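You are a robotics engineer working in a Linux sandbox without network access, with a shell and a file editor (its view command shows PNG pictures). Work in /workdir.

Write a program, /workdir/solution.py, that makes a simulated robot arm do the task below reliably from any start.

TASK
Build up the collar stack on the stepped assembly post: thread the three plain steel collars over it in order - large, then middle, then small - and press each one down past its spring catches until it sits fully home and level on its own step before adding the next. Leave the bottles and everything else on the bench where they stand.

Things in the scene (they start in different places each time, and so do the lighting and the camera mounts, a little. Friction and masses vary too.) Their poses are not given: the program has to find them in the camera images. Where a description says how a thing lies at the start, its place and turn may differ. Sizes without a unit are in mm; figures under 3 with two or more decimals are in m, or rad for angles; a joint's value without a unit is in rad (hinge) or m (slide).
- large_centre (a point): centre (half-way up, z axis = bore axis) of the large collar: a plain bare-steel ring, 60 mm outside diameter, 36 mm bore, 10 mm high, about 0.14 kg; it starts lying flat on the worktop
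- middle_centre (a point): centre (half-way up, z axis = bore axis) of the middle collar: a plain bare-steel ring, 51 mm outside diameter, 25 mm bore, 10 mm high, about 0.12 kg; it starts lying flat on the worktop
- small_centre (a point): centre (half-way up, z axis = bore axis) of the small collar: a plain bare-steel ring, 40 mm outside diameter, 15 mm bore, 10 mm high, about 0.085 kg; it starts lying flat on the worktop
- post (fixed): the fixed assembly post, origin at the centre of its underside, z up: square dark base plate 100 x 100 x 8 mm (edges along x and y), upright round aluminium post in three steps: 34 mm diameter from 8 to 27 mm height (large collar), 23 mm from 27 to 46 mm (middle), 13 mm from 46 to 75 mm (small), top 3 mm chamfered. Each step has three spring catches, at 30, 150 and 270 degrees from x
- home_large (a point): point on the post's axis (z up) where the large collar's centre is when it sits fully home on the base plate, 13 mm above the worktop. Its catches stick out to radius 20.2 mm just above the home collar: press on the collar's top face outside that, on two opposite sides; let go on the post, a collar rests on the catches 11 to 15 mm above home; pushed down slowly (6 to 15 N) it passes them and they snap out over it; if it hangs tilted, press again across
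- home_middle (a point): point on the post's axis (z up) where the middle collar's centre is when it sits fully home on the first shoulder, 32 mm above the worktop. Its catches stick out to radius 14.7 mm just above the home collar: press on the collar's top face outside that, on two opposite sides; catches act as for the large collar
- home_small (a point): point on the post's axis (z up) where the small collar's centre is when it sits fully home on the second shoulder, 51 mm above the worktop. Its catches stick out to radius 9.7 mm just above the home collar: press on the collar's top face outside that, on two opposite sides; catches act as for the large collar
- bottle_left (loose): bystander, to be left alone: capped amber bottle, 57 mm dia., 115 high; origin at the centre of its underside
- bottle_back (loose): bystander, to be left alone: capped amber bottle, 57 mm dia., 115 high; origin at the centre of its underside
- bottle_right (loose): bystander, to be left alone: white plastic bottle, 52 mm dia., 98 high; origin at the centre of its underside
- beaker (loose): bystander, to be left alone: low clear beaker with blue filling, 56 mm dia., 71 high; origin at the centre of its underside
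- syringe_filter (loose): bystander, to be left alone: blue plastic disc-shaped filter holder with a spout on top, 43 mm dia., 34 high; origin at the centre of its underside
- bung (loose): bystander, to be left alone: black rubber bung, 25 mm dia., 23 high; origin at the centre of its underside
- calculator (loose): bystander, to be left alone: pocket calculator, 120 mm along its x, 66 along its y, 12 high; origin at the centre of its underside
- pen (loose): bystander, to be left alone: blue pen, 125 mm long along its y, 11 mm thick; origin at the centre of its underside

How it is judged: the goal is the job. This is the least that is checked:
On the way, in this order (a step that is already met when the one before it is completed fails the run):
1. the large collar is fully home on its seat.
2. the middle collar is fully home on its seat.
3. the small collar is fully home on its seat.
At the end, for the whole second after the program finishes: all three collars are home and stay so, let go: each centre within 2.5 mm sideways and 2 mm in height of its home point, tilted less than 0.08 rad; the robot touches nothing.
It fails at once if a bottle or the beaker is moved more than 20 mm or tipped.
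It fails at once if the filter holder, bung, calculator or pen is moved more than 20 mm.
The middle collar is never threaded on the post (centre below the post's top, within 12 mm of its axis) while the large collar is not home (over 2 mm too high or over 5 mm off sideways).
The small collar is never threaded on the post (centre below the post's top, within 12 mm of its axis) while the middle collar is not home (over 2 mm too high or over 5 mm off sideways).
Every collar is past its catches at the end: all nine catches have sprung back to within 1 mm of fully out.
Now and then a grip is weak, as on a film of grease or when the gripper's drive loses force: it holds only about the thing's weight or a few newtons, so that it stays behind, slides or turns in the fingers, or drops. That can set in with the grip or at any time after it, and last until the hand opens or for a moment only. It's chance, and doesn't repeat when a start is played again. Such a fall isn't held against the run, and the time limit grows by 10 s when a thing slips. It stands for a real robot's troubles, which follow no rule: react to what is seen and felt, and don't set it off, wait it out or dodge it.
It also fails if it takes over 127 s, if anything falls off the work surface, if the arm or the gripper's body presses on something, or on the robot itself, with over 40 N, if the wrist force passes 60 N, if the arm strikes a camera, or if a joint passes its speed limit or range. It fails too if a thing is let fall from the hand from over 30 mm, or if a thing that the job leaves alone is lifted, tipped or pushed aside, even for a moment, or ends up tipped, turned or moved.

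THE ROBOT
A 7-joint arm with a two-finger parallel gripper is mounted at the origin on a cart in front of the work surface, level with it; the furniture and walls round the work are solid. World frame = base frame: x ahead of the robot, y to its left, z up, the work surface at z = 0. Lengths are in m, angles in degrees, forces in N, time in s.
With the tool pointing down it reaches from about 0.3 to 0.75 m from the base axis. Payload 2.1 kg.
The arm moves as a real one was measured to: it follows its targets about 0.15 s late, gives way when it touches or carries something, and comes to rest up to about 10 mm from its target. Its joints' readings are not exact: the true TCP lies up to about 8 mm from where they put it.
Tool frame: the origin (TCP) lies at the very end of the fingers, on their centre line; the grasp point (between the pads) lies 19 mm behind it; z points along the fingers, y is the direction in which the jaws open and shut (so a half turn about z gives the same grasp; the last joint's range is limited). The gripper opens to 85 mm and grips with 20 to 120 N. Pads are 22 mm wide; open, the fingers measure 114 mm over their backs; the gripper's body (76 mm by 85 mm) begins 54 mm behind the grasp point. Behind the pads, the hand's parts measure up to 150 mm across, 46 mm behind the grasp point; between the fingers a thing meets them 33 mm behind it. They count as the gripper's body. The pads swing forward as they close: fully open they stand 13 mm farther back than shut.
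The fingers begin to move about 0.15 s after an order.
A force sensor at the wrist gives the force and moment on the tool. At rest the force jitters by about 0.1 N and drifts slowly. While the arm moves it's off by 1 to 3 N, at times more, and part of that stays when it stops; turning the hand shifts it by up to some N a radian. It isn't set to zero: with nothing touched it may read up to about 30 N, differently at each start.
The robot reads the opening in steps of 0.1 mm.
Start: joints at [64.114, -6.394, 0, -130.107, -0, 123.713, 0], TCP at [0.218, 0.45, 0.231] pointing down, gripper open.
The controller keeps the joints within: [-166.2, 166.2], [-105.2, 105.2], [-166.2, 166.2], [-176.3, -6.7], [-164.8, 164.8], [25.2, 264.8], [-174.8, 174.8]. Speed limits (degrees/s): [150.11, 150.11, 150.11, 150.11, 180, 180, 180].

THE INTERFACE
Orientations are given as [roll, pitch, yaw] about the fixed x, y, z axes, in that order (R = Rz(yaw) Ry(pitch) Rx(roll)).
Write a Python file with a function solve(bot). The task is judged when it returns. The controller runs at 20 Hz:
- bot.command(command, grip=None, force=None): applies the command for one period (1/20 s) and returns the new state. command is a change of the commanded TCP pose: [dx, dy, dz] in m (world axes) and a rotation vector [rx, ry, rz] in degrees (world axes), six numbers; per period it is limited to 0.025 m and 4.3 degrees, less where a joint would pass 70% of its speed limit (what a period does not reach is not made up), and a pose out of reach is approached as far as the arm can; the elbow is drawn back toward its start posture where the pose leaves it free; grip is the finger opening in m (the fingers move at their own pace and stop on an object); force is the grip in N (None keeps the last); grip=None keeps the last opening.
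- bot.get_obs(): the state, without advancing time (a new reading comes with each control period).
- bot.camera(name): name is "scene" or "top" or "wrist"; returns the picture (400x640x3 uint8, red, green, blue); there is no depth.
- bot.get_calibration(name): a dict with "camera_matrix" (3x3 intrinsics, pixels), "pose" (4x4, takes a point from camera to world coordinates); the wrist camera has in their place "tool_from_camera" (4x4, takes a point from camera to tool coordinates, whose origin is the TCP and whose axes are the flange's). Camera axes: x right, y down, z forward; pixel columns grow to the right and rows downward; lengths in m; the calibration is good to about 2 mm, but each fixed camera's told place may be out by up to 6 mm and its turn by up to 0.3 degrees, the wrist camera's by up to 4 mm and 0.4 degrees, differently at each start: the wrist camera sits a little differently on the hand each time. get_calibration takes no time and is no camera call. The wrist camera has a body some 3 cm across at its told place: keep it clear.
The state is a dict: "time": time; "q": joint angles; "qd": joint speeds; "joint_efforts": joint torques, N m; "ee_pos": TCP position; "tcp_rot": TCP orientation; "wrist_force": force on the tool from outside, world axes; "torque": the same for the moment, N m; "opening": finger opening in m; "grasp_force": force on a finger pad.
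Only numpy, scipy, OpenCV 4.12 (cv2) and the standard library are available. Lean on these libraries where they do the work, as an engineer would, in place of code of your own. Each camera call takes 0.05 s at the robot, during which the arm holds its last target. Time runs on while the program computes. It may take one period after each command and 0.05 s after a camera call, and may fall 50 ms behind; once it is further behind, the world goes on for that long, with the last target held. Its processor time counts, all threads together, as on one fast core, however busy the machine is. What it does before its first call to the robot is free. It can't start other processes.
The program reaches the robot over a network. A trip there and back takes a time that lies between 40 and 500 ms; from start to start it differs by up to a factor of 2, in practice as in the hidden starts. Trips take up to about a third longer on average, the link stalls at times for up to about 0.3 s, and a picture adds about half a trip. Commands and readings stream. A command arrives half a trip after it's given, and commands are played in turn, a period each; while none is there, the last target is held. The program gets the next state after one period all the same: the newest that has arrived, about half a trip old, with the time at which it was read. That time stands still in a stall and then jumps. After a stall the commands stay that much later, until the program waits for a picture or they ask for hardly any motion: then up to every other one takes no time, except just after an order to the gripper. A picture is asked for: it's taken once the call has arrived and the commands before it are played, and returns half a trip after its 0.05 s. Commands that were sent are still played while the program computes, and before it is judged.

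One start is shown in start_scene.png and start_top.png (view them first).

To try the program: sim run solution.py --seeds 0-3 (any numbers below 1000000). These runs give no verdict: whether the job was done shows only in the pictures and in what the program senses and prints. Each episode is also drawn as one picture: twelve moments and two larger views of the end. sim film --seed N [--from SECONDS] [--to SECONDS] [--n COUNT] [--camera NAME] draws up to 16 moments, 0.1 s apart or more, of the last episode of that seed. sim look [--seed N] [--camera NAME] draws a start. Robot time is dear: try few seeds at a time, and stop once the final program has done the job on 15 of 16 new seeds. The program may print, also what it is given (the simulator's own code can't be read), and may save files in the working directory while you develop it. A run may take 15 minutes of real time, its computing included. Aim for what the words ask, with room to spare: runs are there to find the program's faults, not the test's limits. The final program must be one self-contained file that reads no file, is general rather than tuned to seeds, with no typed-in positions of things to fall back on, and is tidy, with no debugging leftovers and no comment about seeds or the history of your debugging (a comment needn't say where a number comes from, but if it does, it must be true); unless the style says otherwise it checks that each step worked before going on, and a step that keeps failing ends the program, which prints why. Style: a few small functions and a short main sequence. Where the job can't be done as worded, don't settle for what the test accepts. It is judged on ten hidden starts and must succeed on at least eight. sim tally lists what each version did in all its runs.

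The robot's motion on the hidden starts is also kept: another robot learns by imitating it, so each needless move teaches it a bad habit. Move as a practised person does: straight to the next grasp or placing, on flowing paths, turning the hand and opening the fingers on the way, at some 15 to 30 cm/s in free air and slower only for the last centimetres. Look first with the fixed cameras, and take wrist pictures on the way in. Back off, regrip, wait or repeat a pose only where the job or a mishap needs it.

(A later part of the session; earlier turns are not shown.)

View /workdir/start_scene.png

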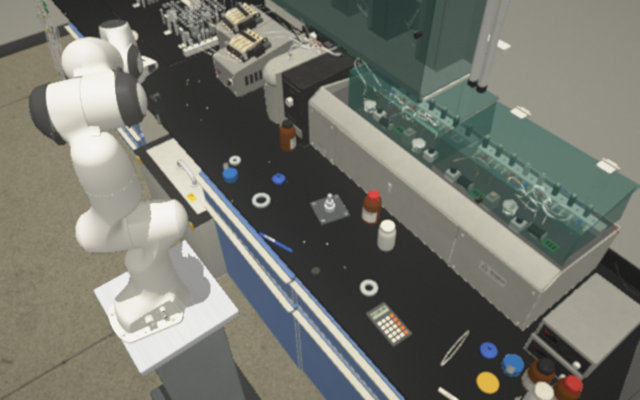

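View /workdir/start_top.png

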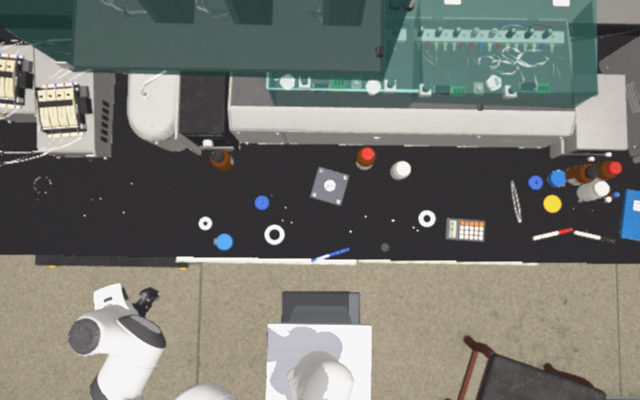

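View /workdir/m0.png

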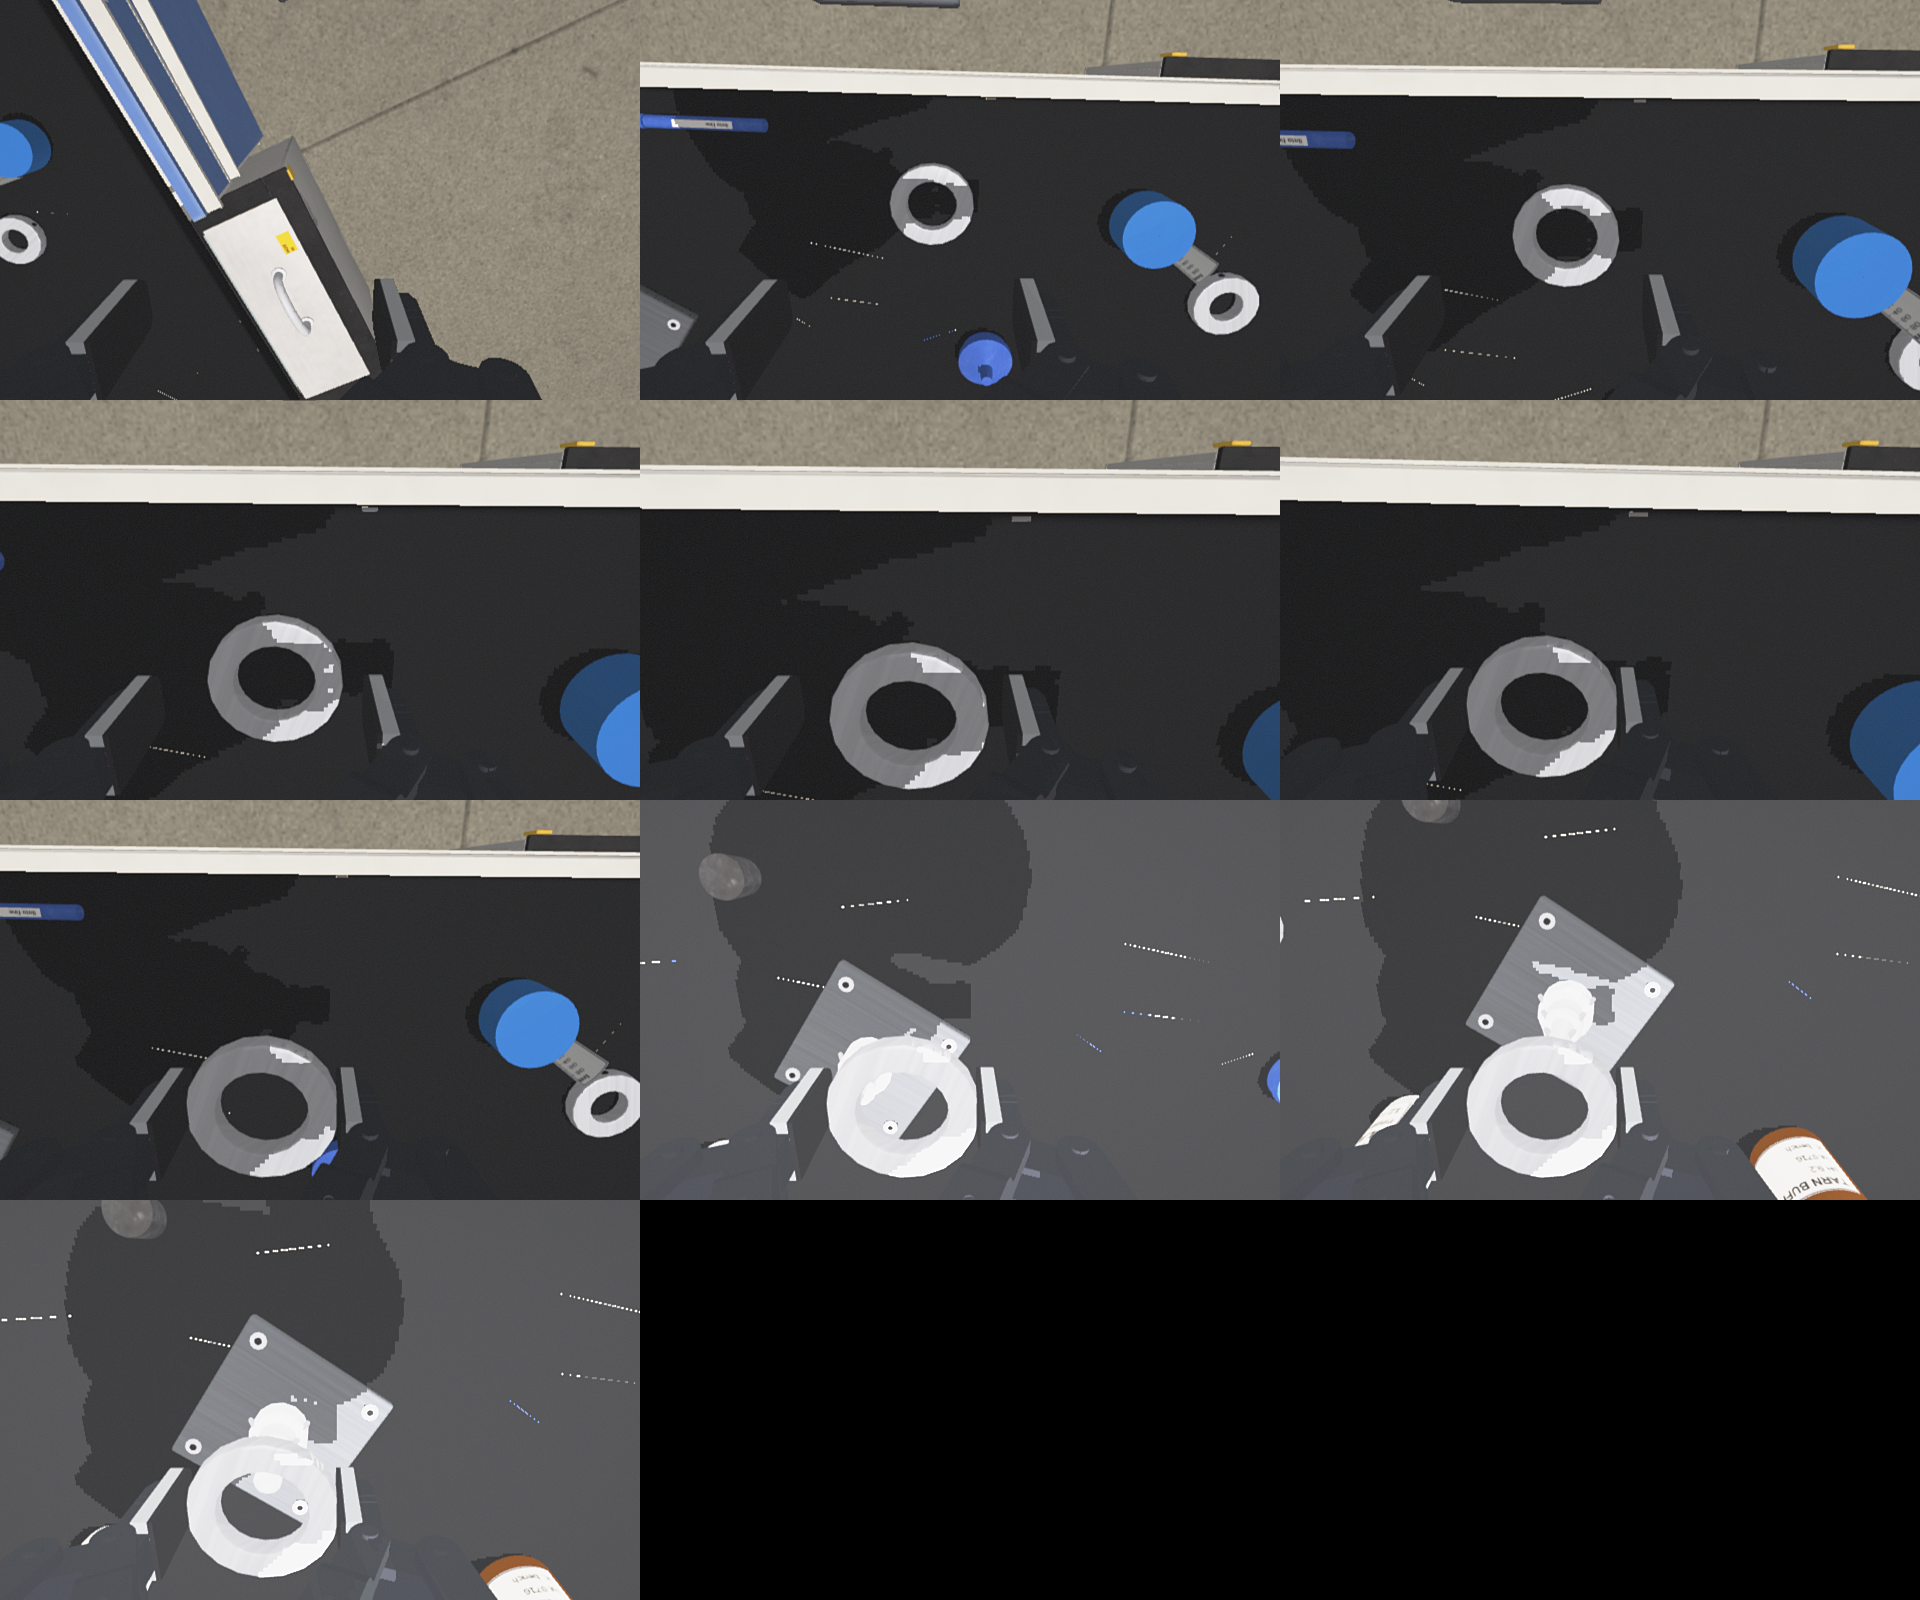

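```bash
cd /workdir; cat > kin.py <<'E'
import numpy as np
from scipy.spatial.transform import Rotation as Rot
DH=[(0,.333,0),(0,0,-90),(0,.316,90),(.0825,0,90),(-.0825,.384,-90),(0,0,90),(.088,0,90)]
def frames(q):
    T=np.eye(4);out=[]
    for (a,d,al),t in zip(DH,q):
        al=np.radians(al);c,s,ca,sa=np.cos(t),np.sin(t),np.cos(al),np.sin(al)
        T=T@np.array([[c,-s,0,a],[s*ca,c*ca,-sa,-sa*d],[s*sa,c*sa,ca,ca*d],[0,0,0,1]]);out.append(T)
    return out
def jac(q,p):
    F=frames(q);return np.array([np.r_[np.cross(T[:3,2],p-T[:3,3]),T[:3,2]] for T in F]).T
E
cat > an2.py <<'E'
import pickle,numpy as np,cv2
from kin import *
np.set_printoptions(precision=2,suppress=True,linewidth=220)
log,pics,cal=pickle.load(open('d/exp1.pkl','rb'))
for i in (0,100,550):
    o=log[i][2];T=frames(np.radians(o['q']))[-1];print(T[:3,:3].T@(o['ee_pos']-T[:3,3])*1e3, Rot.from_matrix(T[:3,:3]).as_euler('xyz',degrees=True),o['tcp_rot'])
for i,(p,y,o) in enumerate(log):
    if i%6==0 and 40<i<445 or i>540 and i%3==0:
        q=np.radians(o['q']);J=jac(q,o['ee_pos'])
        e=np.r_[p-o['ee_pos'],(Rot.from_euler('xyz',[180,0,y],degrees=True)*Rot.from_euler('xyz',o['tcp_rot'],degrees=True).inv()).as_rotvec()]
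        print(i,o['q'],np.degrees(np.linalg.pinv(J)@e),o['joint_efforts'],o['torque']*10)
cv2.imwrite('m0.png',np.vstack([np.hstack([cv2.resize(pics[i][0][y:y+250,130:430,::-1],None,fx=3,fy=3,interpolation=cv2.INTER_CUBIC) for i,y in r]) for r in [((4,130),(9,150)),((11,80),(12,130))]]))
E
python3 an2.py
```

View /workdir/m0.png

```text
[ -0.   -0.  280.4] [180.     0.02  64.11] [180.     0.02  64.11]
[ -0.   -0.  280.4] [179.03   0.84   0.11] [179.03   0.84   0.11]
[ -0.   -0.  280.4] [179.03  -0.69  -0.25] [179.03  -0.69  -0.25]
42 [  36.28   -3.83  -14.66 -143.66   -1.6   139.09   21.8 ] [0.07 0.63 0.09 0.3  0.35 1.17 0.96] [ -0.31 -24.52   1.27  21.12   0.96   3.32   0.37] [ 1.43 -2.14 -0.36]
48 [  36.26   -3.83  -14.58 -143.66   -1.6   139.09   21.92] [0.04 0.63 0.05 0.29 0.35 1.17 0.84] [ -0.94 -24.51   1.51  21.12   1.03   3.31   0.34] [ 1.3  -2.12 -0.4 ]
54 [  35.42   -3.83  -13.67 -143.66   -1.6   139.09   21.97] [0.01 0.64 0.01 0.29 0.43 1.17 0.73] [ -0.95 -24.57   1.35  21.07   1.1    3.33   0.34] [ 1.37 -2.19 -0.49]
60 [  32.72   -3.83  -10.96 -143.66   -1.6   139.09   21.97] [ 0.04  0.76 -0.    0.26  0.68  1.28  0.55] [ -0.87 -24.66   1.24  21.01   1.26   3.28   0.34] [ 1.43 -2.06 -0.39]
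66 [  32.56   -3.83  -10.81 -143.66   -1.6   139.09   21.97] [ 0.11  3.66 -0.08 -0.69  1.39  5.1   0.03] [ -0.99 -24.33   1.34  20.72   1.28   3.32   0.34] [ 1.38 -2.14 -0.47]
72 [  31.96   -2.52  -10.2  -143.78   -1.5   140.29   21.97] [ 0.15  6.23 -0.1  -1.55  2.26  8.71 -0.65] [ -0.86 -23.22   1.23  18.35   1.51   3.3    0.16] [ 1.58 -2.2  -0.44]
78 [  30.23    4.98   -8.23 -144.6    -0.12  148.37   21.97] [-0.18  0.03  0.19 -0.2   1.46  1.39 -1.08] [ -0.86 -28.87   0.77  18.5    1.35   3.32  -0.18] [ 1.75 -2.27 -0.34]
84 [  30.18    4.98   -8.19 -144.6    -0.12  148.39   21.97] [-0.18  0.03  0.19 -0.2   1.45  1.37 -1.07] [ -0.94 -28.86   0.81  18.54   1.34   3.37  -0.18] [ 1.65 -2.1  -0.34]
90 [  29.53    4.98   -7.55 -144.6    -0.12  148.4    21.97] [-0.17  0.02  0.17 -0.2   1.34  1.36 -1.  ] [ -0.9  -28.91   0.78  18.54   1.25   3.36  -0.15] [ 1.71 -2.16 -0.29]
96 [  28.07    4.98   -6.11 -144.6    -0.12  148.42   21.97] [-0.14  0.01  0.14 -0.19  1.11  1.34 -0.83] [ -0.89 -28.99   0.83  18.58   1.08   3.37  -0.11] [ 1.58 -2.17 -0.3 ]
102 [  27.99    4.98   -6.03 -144.6    -0.12  148.42   21.97] [-0.19  0.22  0.11  0.09  1.14  1.26 -0.93] [ -0.93 -29.02   0.85  18.61   1.08   3.35  -0.09] [ 1.6  -2.11 -0.38]
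108 [  27.65    4.98   -5.72 -144.59   -0.12  148.46   21.97] [-0.24  0.57  0.08  0.58  1.16  1.08 -1.07] [ -0.91 -28.93   0.83  18.88   1.03   3.39  -0.15] [ 1.63 -2.25 -0.43]
114 [  27.11    4.98   -5.31 -144.38   -0.12  148.45   21.97] [-0.25  0.9   0.08  0.83  1.14  0.95 -1.17] [ -0.9  -28.31   0.87  18.83   0.98   3.22  -0.2 ] [ 1.52 -2.05 -0.4 ]
120 [  26.59    4.98   -4.91 -144.14   -0.12  148.45   21.97] [-0.2   1.01  0.12  0.75  1.07  0.91 -1.17] [ -0.92 -27.79   0.89  18.89   0.93   3.12  -0.23] [ 1.57 -2.12 -0.35]
126 [  26.2     5.09   -4.6  -143.95   -0.12  148.45   21.97] [-0.17  0.89  0.15  0.56  1.01  0.91 -1.12] [ -0.88 -27.91   0.91  18.91   0.88   3.09  -0.25] [ 1.42 -2.01 -0.26]
132 [  25.81    5.18   -4.21 -143.88   -0.12  148.45   21.97] [-0.14  0.69  0.15  0.33  0.91  0.95 -1.01] [ -0.92 -28.     0.9   18.97   0.83   3.09  -0.26] [ 1.42 -2.07 -0.34]
138 [  25.48    5.18   -3.88 -143.87   -0.12  148.46   21.97] [-0.06  0.36  0.18 -0.13  0.8   1.08 -0.81] [ -0.85 -28.03   0.97  18.75   0.79   3.07  -0.22] [ 1.39 -2.   -0.32]
144 [  25.27    5.18   -3.58 -143.88   -0.12  148.45   21.97] [-0.02 -0.    0.17 -0.64  0.7   1.23 -0.61] [ -0.91 -28.02   0.96  17.9    0.79   2.93  -0.16] [ 1.35 -2.02 -0.42]
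150 [  25.08    5.18   -3.27 -143.97   -0.12  148.45   21.97] [-0.04 -0.21  0.13 -0.82  0.64  1.31 -0.49] [ -0.86 -28.42   0.91  17.49   0.76   2.95  -0.11] [ 1.39 -2.1  -0.39]
156 [  24.92    5.18   -3.02 -144.17   -0.13  148.45   21.97] [-0.08 -0.21  0.08 -0.63  0.61  1.32 -0.47] [ -0.94 -28.86   0.92  17.5    0.71   3.06  -0.07] [ 1.45 -2.16 -0.36]
162 [  24.77    5.18   -2.85 -144.21   -0.12  148.46   21.97] [-0.07 -0.19  0.08 -0.57  0.58  1.3  -0.41] [ -0.88 -28.88   0.98  17.48   0.67   3.06  -0.05] [ 1.42 -2.09 -0.36]
168 [  24.58    5.18   -2.66 -144.21   -0.12  148.45   21.97] [ 0.08 -0.08  0.19 -0.41  0.55  1.26 -0.13] [ -0.85 -28.9    0.99  17.49   0.65   3.03  -0.05] [ 1.47 -2.22 -0.35]
174 [  24.5     5.18   -2.42 -144.21   -0.12  148.45   21.97] [ 0.19  0.06  0.25 -0.2   0.51  1.2   0.22] [ -0.86 -28.9    0.99  17.77   0.66   3.09   0.04] [ 1.47 -2.17 -0.25]
180 [  24.5     5.18   -2.13 -144.21   -0.12  148.46   21.97] [ 0.18  0.17  0.21 -0.04  0.48  1.15  0.49] [ -0.74 -28.91   1.02  18.22   0.75   3.15   0.2 ] [ 1.43 -2.13 -0.42]
186 [  24.5     5.18   -1.87 -144.21   -0.12  148.45   21.97] [ 0.08  0.2   0.09 -0.01  0.45  1.14  0.55] [ -0.75 -28.92   0.95  18.58   0.74   3.23   0.32] [ 1.37 -2.1  -0.35]
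192 [  24.5     5.18   -1.76 -144.21   -0.12  148.46   21.97] [ 0.02  0.19  0.03 -0.02  0.44  1.14  0.55] [ -0.86 -28.92   0.99  18.66   0.74   3.26   0.34] [ 1.38 -2.02 -0.32]
198 [  24.5     5.18   -1.76 -144.21   -0.12  148.46   21.97] [-0.08  0.11 -0.05 -0.14  0.45  1.18  0.37] [ -0.89 -28.91   1.03  18.63   0.74   3.26   0.32] [ 1.43 -2.16 -0.43]
204 [  24.43    5.18   -1.75 -144.21   -0.12  148.45   21.97] [-0.23 -0.04 -0.17 -0.34  0.45  1.24  0.05] [ -0.95 -28.93   0.95  18.49   0.73   3.23   0.31] [ 1.45 -2.17 -0.42]
210 [  24.14    5.18   -1.75 -144.21   -0.12  148.45   21.97] [-0.25 -0.17 -0.15 -0.53  0.43  1.3  -0.24] [ -0.93 -28.91   0.84  18.02   0.67   3.14   0.12] [ 1.41 -2.23 -0.47]
216 [  23.85    5.18   -1.75 -144.21   -0.12  148.45   21.97] [-0.16 -0.21 -0.06 -0.59  0.41  1.31 -0.33] [ -0.86 -28.9    0.83  17.65   0.6    3.1    0.02] [ 1.45 -2.23 -0.4 ]
222 [  23.67    5.18   -1.75 -144.21   -0.12  148.46   21.97] [-0.07 -0.22  0.03 -0.59  0.4   1.31 -0.32] [ -0.84 -28.91   0.91  17.49   0.57   3.07  -0.02] [ 1.41 -2.2  -0.4 ]
228 [  23.66    5.18   -1.75 -144.21   -0.12  148.45   21.97] [-0.07 -0.34  0.04 -0.58  0.39  1.17 -0.31] [ -0.92 -28.9    0.95  17.48   0.56   3.05  -0.04] [ 1.45 -2.17 -0.38]
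234 [  23.65    5.18   -1.74 -144.21   -0.12  148.45   21.97] [-0.06 -0.72  0.04 -0.56  0.37  0.77 -0.3 ] [ -0.87 -29.17   1.04  17.65   0.57   3.06  -0.03] [ 1.51 -2.17 -0.37]
240 [  23.61    5.18   -1.7  -144.21   -0.12  148.45   21.97] [-0.06 -1.14  0.03 -0.53  0.35  0.33 -0.29] [ -0.94 -30.02   1.02  18.2    0.55   3.04  -0.03] [ 1.39 -2.1  -0.34]
246 [  23.55    5.14   -1.64 -144.21   -0.12  148.45   21.97] [-0.06 -1.32  0.02 -0.52  0.32  0.08 -0.27] [ -0.89 -31.09   1.02  18.92   0.56   2.96  -0.03] [ 1.38 -2.11 -0.47]
252 [  23.51    4.86   -1.6  -144.21   -0.12  148.45   21.97] [-0.06 -1.05  0.02 -0.51  0.32  0.07 -0.27] [ -0.9  -30.69   1.05  18.61   0.54   2.72  -0.03] [ 1.29 -2.11 -0.33]
258 [  23.46    4.77   -1.56 -144.21   -0.12  148.45   21.97] [-0.06 -0.91  0.02 -0.51  0.32  0.13 -0.26] [ -0.93 -30.67   1.02  18.63   0.53   2.7   -0.06] [ 1.45 -1.92 -0.36]
264 [  23.42    4.77   -1.52 -144.21   -0.12  148.45   21.97] [-0.06 -0.6   0.02 -0.53  0.32  0.47 -0.27] [ -0.92 -30.54   1.02  18.56   0.52   2.7   -0.03] [ 1.32 -2.03 -0.5 ]
270 [  23.39    4.77   -1.49 -144.21   -0.12  148.45   21.97] [-0.06 -0.17  0.03 -0.57  0.34  0.92 -0.28] [ -0.91 -29.66   1.03  17.96   0.54   2.66  -0.06] [ 1.32 -1.99 -0.49]
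276 [  23.36    4.77   -1.46 -144.25   -0.12  148.45   21.97] [-0.06  0.15  0.03 -0.55  0.35  1.26 -0.29] [ -0.92 -28.58   1.03  17.48   0.52   2.78  -0.06] [ 1.3  -2.05 -0.32]
282 [  23.33    4.77   -1.43 -144.4    -0.12  148.45   21.97] [-0.06  0.19  0.03 -0.4   0.35  1.31 -0.28] [ -0.91 -28.11   1.02  17.5    0.52   2.98  -0.05] [ 1.43 -2.16 -0.3 ]
288 [  23.31    4.77   -1.41 -144.47   -0.12  148.45   21.97] [-0.06  0.28  0.03 -0.34  0.35  1.4  -0.28] [ -0.91 -27.99   1.04  17.5    0.52   3.01  -0.03] [ 1.42 -2.14 -0.47]
294 [  23.28    4.77   -1.39 -144.47   -0.12  148.45   21.97] [-0.07  3.15  0.06 -0.54  0.46  4.48 -0.36] [ -0.89 -27.98   1.05  17.53   0.5    3.03  -0.05] [ 1.4  -2.18 -0.4 ]
300 [  23.26    5.41   -1.37 -144.7    -0.12  149.     21.97] [-0.09  6.26  0.1  -0.44  0.62  7.8  -0.46] [ -0.9  -26.04   1.04  16.52   0.52   3.31  -0.04] [ 1.51 -2.24 -0.36]
306 [  23.24    9.62   -1.34 -144.93   -0.12  153.26   21.97] [-0.18  3.06  0.21  0.23  0.68  4.12 -0.51] [ -0.88 -29.48   1.05  16.8    0.5    3.4   -0.03] [ 1.44 -2.34 -0.43]
312 [  23.23   12.29   -1.31 -144.89   -0.12  156.03   21.97] [-0.26  0.45  0.28  0.28  0.68  1.32 -0.52] [ -0.92 -31.05   1.05  17.11   0.48   3.42  -0.04] [ 1.48 -2.2  -0.38]
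318 [  23.21   12.3    -1.29 -144.72   -0.12  156.05   21.97] [-0.27  0.84  0.28  0.15  0.69  1.66 -0.53] [ -0.89 -30.46   1.09  16.54   0.46   3.27  -0.04] [ 1.52 -2.21 -0.4 ]
324 [  23.2    12.31   -1.28 -144.72   -0.12  156.05   21.97] [-0.27  1.32  0.29  0.19  0.7   2.11 -0.53] [ -0.88 -29.66   1.1   16.12   0.46   3.3   -0.04] [ 1.54 -2.11 -0.35]
330 [  23.19   12.55   -1.27 -144.72   -0.12  156.2    21.97] [-0.28  1.58  0.31  0.25  0.72  2.4  -0.54] [ -0.87 -29.68   1.11  16.07   0.45   3.33  -0.04] [ 1.47 -2.17 -0.25]
336 [  23.18   13.06   -1.27 -144.72   -0.12  156.7    21.97] [-0.3   1.56  0.33  0.31  0.73  2.32 -0.55] [ -0.9  -29.92   1.08  16.12   0.45   3.38  -0.03] [ 1.54 -2.17 -0.33]
342 [  23.17   13.5    -1.25 -144.72   -0.12  157.16   21.97] [-0.32  1.62  0.35  0.38  0.74  2.29 -0.56] [ -0.89 -30.     1.08  16.07   0.47   3.37  -0.02] [ 1.46 -2.28 -0.34]
348 [  23.16   13.97   -1.24 -144.72   -0.12  157.64   21.97] [-0.35  1.65  0.38  0.45  0.76  2.24 -0.57] [ -0.91 -30.12   1.08  16.06   0.44   3.39  -0.04] [ 1.67 -2.14 -0.42]
354 [  23.16   14.44   -1.24 -144.7    -0.12  158.11   21.97] [-0.37  1.68  0.4   0.52  0.77  2.2  -0.58] [ -0.88 -30.2    1.08  15.97   0.44   3.37  -0.02] [ 1.58 -2.27 -0.38]
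360 [  23.16   14.87   -1.23 -144.64   -0.12  158.48   21.97] [-0.39  1.76  0.42  0.53  0.78  2.26 -0.59] [ -0.9  -30.31   1.1   15.85   0.43   3.35  -0.03] [ 1.52 -2.11 -0.51]
366 [  23.15   15.38   -1.22 -144.56   -0.12  158.9    21.97] [-0.42  1.76  0.45  0.54  0.79  2.25 -0.59] [ -0.9  -30.46   1.13  15.72   0.41   3.37   0.  ] [ 1.59 -2.17 -0.47]
372 [  23.14   15.93   -1.21 -144.47   -0.12  159.35   21.97] [-0.44  1.72  0.47  0.54  0.79  2.22 -0.6 ] [ -0.9  -30.62   1.1   15.59   0.4    3.37  -0.02] [ 1.53 -2.23 -0.3 ]
378 [  23.14   16.45   -1.21 -144.38   -0.12  159.78   21.97] [-0.47  1.71  0.5   0.55  0.8   2.21 -0.6 ] [ -0.86 -30.74   1.13  15.44   0.42   3.38  -0.01] [ 1.4  -2.09 -0.39]
384 [  23.12   16.69   -1.19 -144.33   -0.12  159.98   21.97] [-0.48  1.98  0.51  0.59  0.8   2.42 -0.6 ] [ -0.87 -29.94   1.1   15.04   0.4    3.37  -0.04] [-0.38  5.1   0.72]
390 [  23.11   16.7    -1.18 -144.33   -0.12  159.99   21.97] [-0.48  2.48  0.52  0.68  0.8   2.84 -0.6 ] [ -0.9  -28.64   1.09  14.47   0.39   3.39  -0.01] [0.62 5.47 0.74]
396 [  23.1    16.7    -1.17 -144.33   -0.12  159.98   21.97] [-0.49  2.73  0.52  0.73  0.81  3.05 -0.6 ] [ -0.85 -27.74   1.07  14.11   0.4    3.39  -0.01] [1.07 6.08 0.78]
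402 [  23.07   16.72   -1.15 -144.33   -0.12  160.     21.97] [-0.48  2.71  0.51  0.73  0.79  3.03 -0.59] [ -0.87 -26.49   1.06  13.56   0.4    3.37  -0.02] [1.   9.68 1.37]
408 [  23.07   16.72   -1.14 -144.33   -0.12  160.     21.97] [-0.48  2.71  0.51  0.73  0.79  3.04 -0.59] [ -0.87 -26.47   1.06  13.55   0.4    3.38  -0.01] [0.81 9.65 1.31]
414 [  23.07   16.72   -1.14 -144.33   -0.12  160.     21.97] [-0.47  2.4   0.5   0.67  0.78  2.77 -0.59] [ -0.9  -26.5    1.07  13.54   0.38   3.36  -0.01] [0.82 9.7  1.4 ]
420 [  23.07   16.72   -1.14 -144.34   -0.12  160.     21.97] [-0.45  1.54  0.48  0.53  0.75  2.07 -0.57] [ -0.87 -27.14   1.06  13.81   0.4    3.41  -0.03] [0.89 9.65 1.34]
426 [  23.07   16.72   -1.14 -144.33   -0.12  160.     21.97] [-0.44  0.8   0.46  0.4   0.73  1.45 -0.56] [ -0.87 -28.68   1.06  14.51   0.36   3.38  -0.02] [0.84 9.73 1.42]
432 [  23.07   16.71   -1.14 -144.33   -0.12  160.     21.97] [-0.44  0.68  0.46  0.37  0.72  1.35 -0.55] [ -0.85 -30.46   1.09  15.24   0.38   3.38  -0.02] [-0.7  10.99  1.6 ]
438 [  23.06   16.71   -1.14 -144.32   -0.12  160.     21.97] [-0.44  0.69  0.46  0.37  0.72  1.35 -0.56] [ -0.84 -31.42   1.07  15.7    0.4    3.35  -0.  ] [-1.2  10.15  1.43]
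444 [  23.06   16.71   -1.14 -144.33   -0.12  160.     21.97] [-0.44  0.69  0.46  0.37  0.73  1.35 -0.55] [ -0.83 -31.48   1.08  15.73   0.42   3.37  -0.  ] [-1.4  10.15  1.51]
543 [   0.05   11.59   -9.26 -128.04    1.16  140.71   -9.38] [-0.46  0.89  0.55  1.76  1.77 -2.12 -1.76] [  0.33 -35.58   1.25  21.24   1.39   1.79  -0.33] [ 0.62 -2.1  -0.34]
546 [  -1.37   12.29   -7.6  -127.26    1.18  140.27   -9.43] [-0.46  0.49  0.33  0.91  1.31 -1.25 -1.39] [ -1.12 -35.9    0.07  21.99   1.17   1.89  -0.27] [ 1.44 -1.55 -0.33]
549 [  -1.4    12.29   -7.58 -127.26    1.17  140.27   -9.43] [-0.5   1.24  0.38  0.74  1.46 -0.34 -1.48] [ -1.11 -35.9    0.12  22.01   1.13   1.87  -0.27] [ 1.49 -1.58 -0.23]
552 [  -1.46   12.29   -7.51 -127.26    1.17  140.27   -9.43] [-0.53  1.98  0.42  0.57  1.6   0.57 -1.56] [ -1.16 -35.14   0.16  21.49   1.11   1.86  -0.26] [ 1.45 -1.53 -0.42]
555 [  -1.78   12.49   -7.18 -127.26    1.17  140.27   -9.43] [-0.53  2.12  0.42  0.51  1.54  0.98 -1.52] [ -1.13 -33.96   0.16  20.49   1.1    2.2   -0.24] [ 1.36 -1.81 -0.32]
558 [  -2.22   13.39   -6.73 -127.26    1.18  140.27   -9.43] [-0.5   1.23  0.38  0.55  1.36  0.96 -1.4 ] [ -1.11 -35.57   0.16  21.31   1.16   3.16  -0.26] [ 1.39 -1.93 -0.4 ]
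561 [  -2.47   13.96   -6.47 -127.26    1.18  140.27   -9.43] [-0.48  0.66  0.36  0.56  1.26  0.95 -1.33] [ -1.15 -36.4    0.15  21.86   1.1    3.5   -0.27] [ 1.38 -2.08 -0.39]
564 [  -2.76   14.17   -6.18 -127.24    1.17  140.27   -9.43] [-0.46  0.43  0.33  0.53  1.15  0.95 -1.25] [ -1.13 -36.18   0.17  21.72   1.03   3.44  -0.25] [ 1.44 -2.34 -0.39]
```

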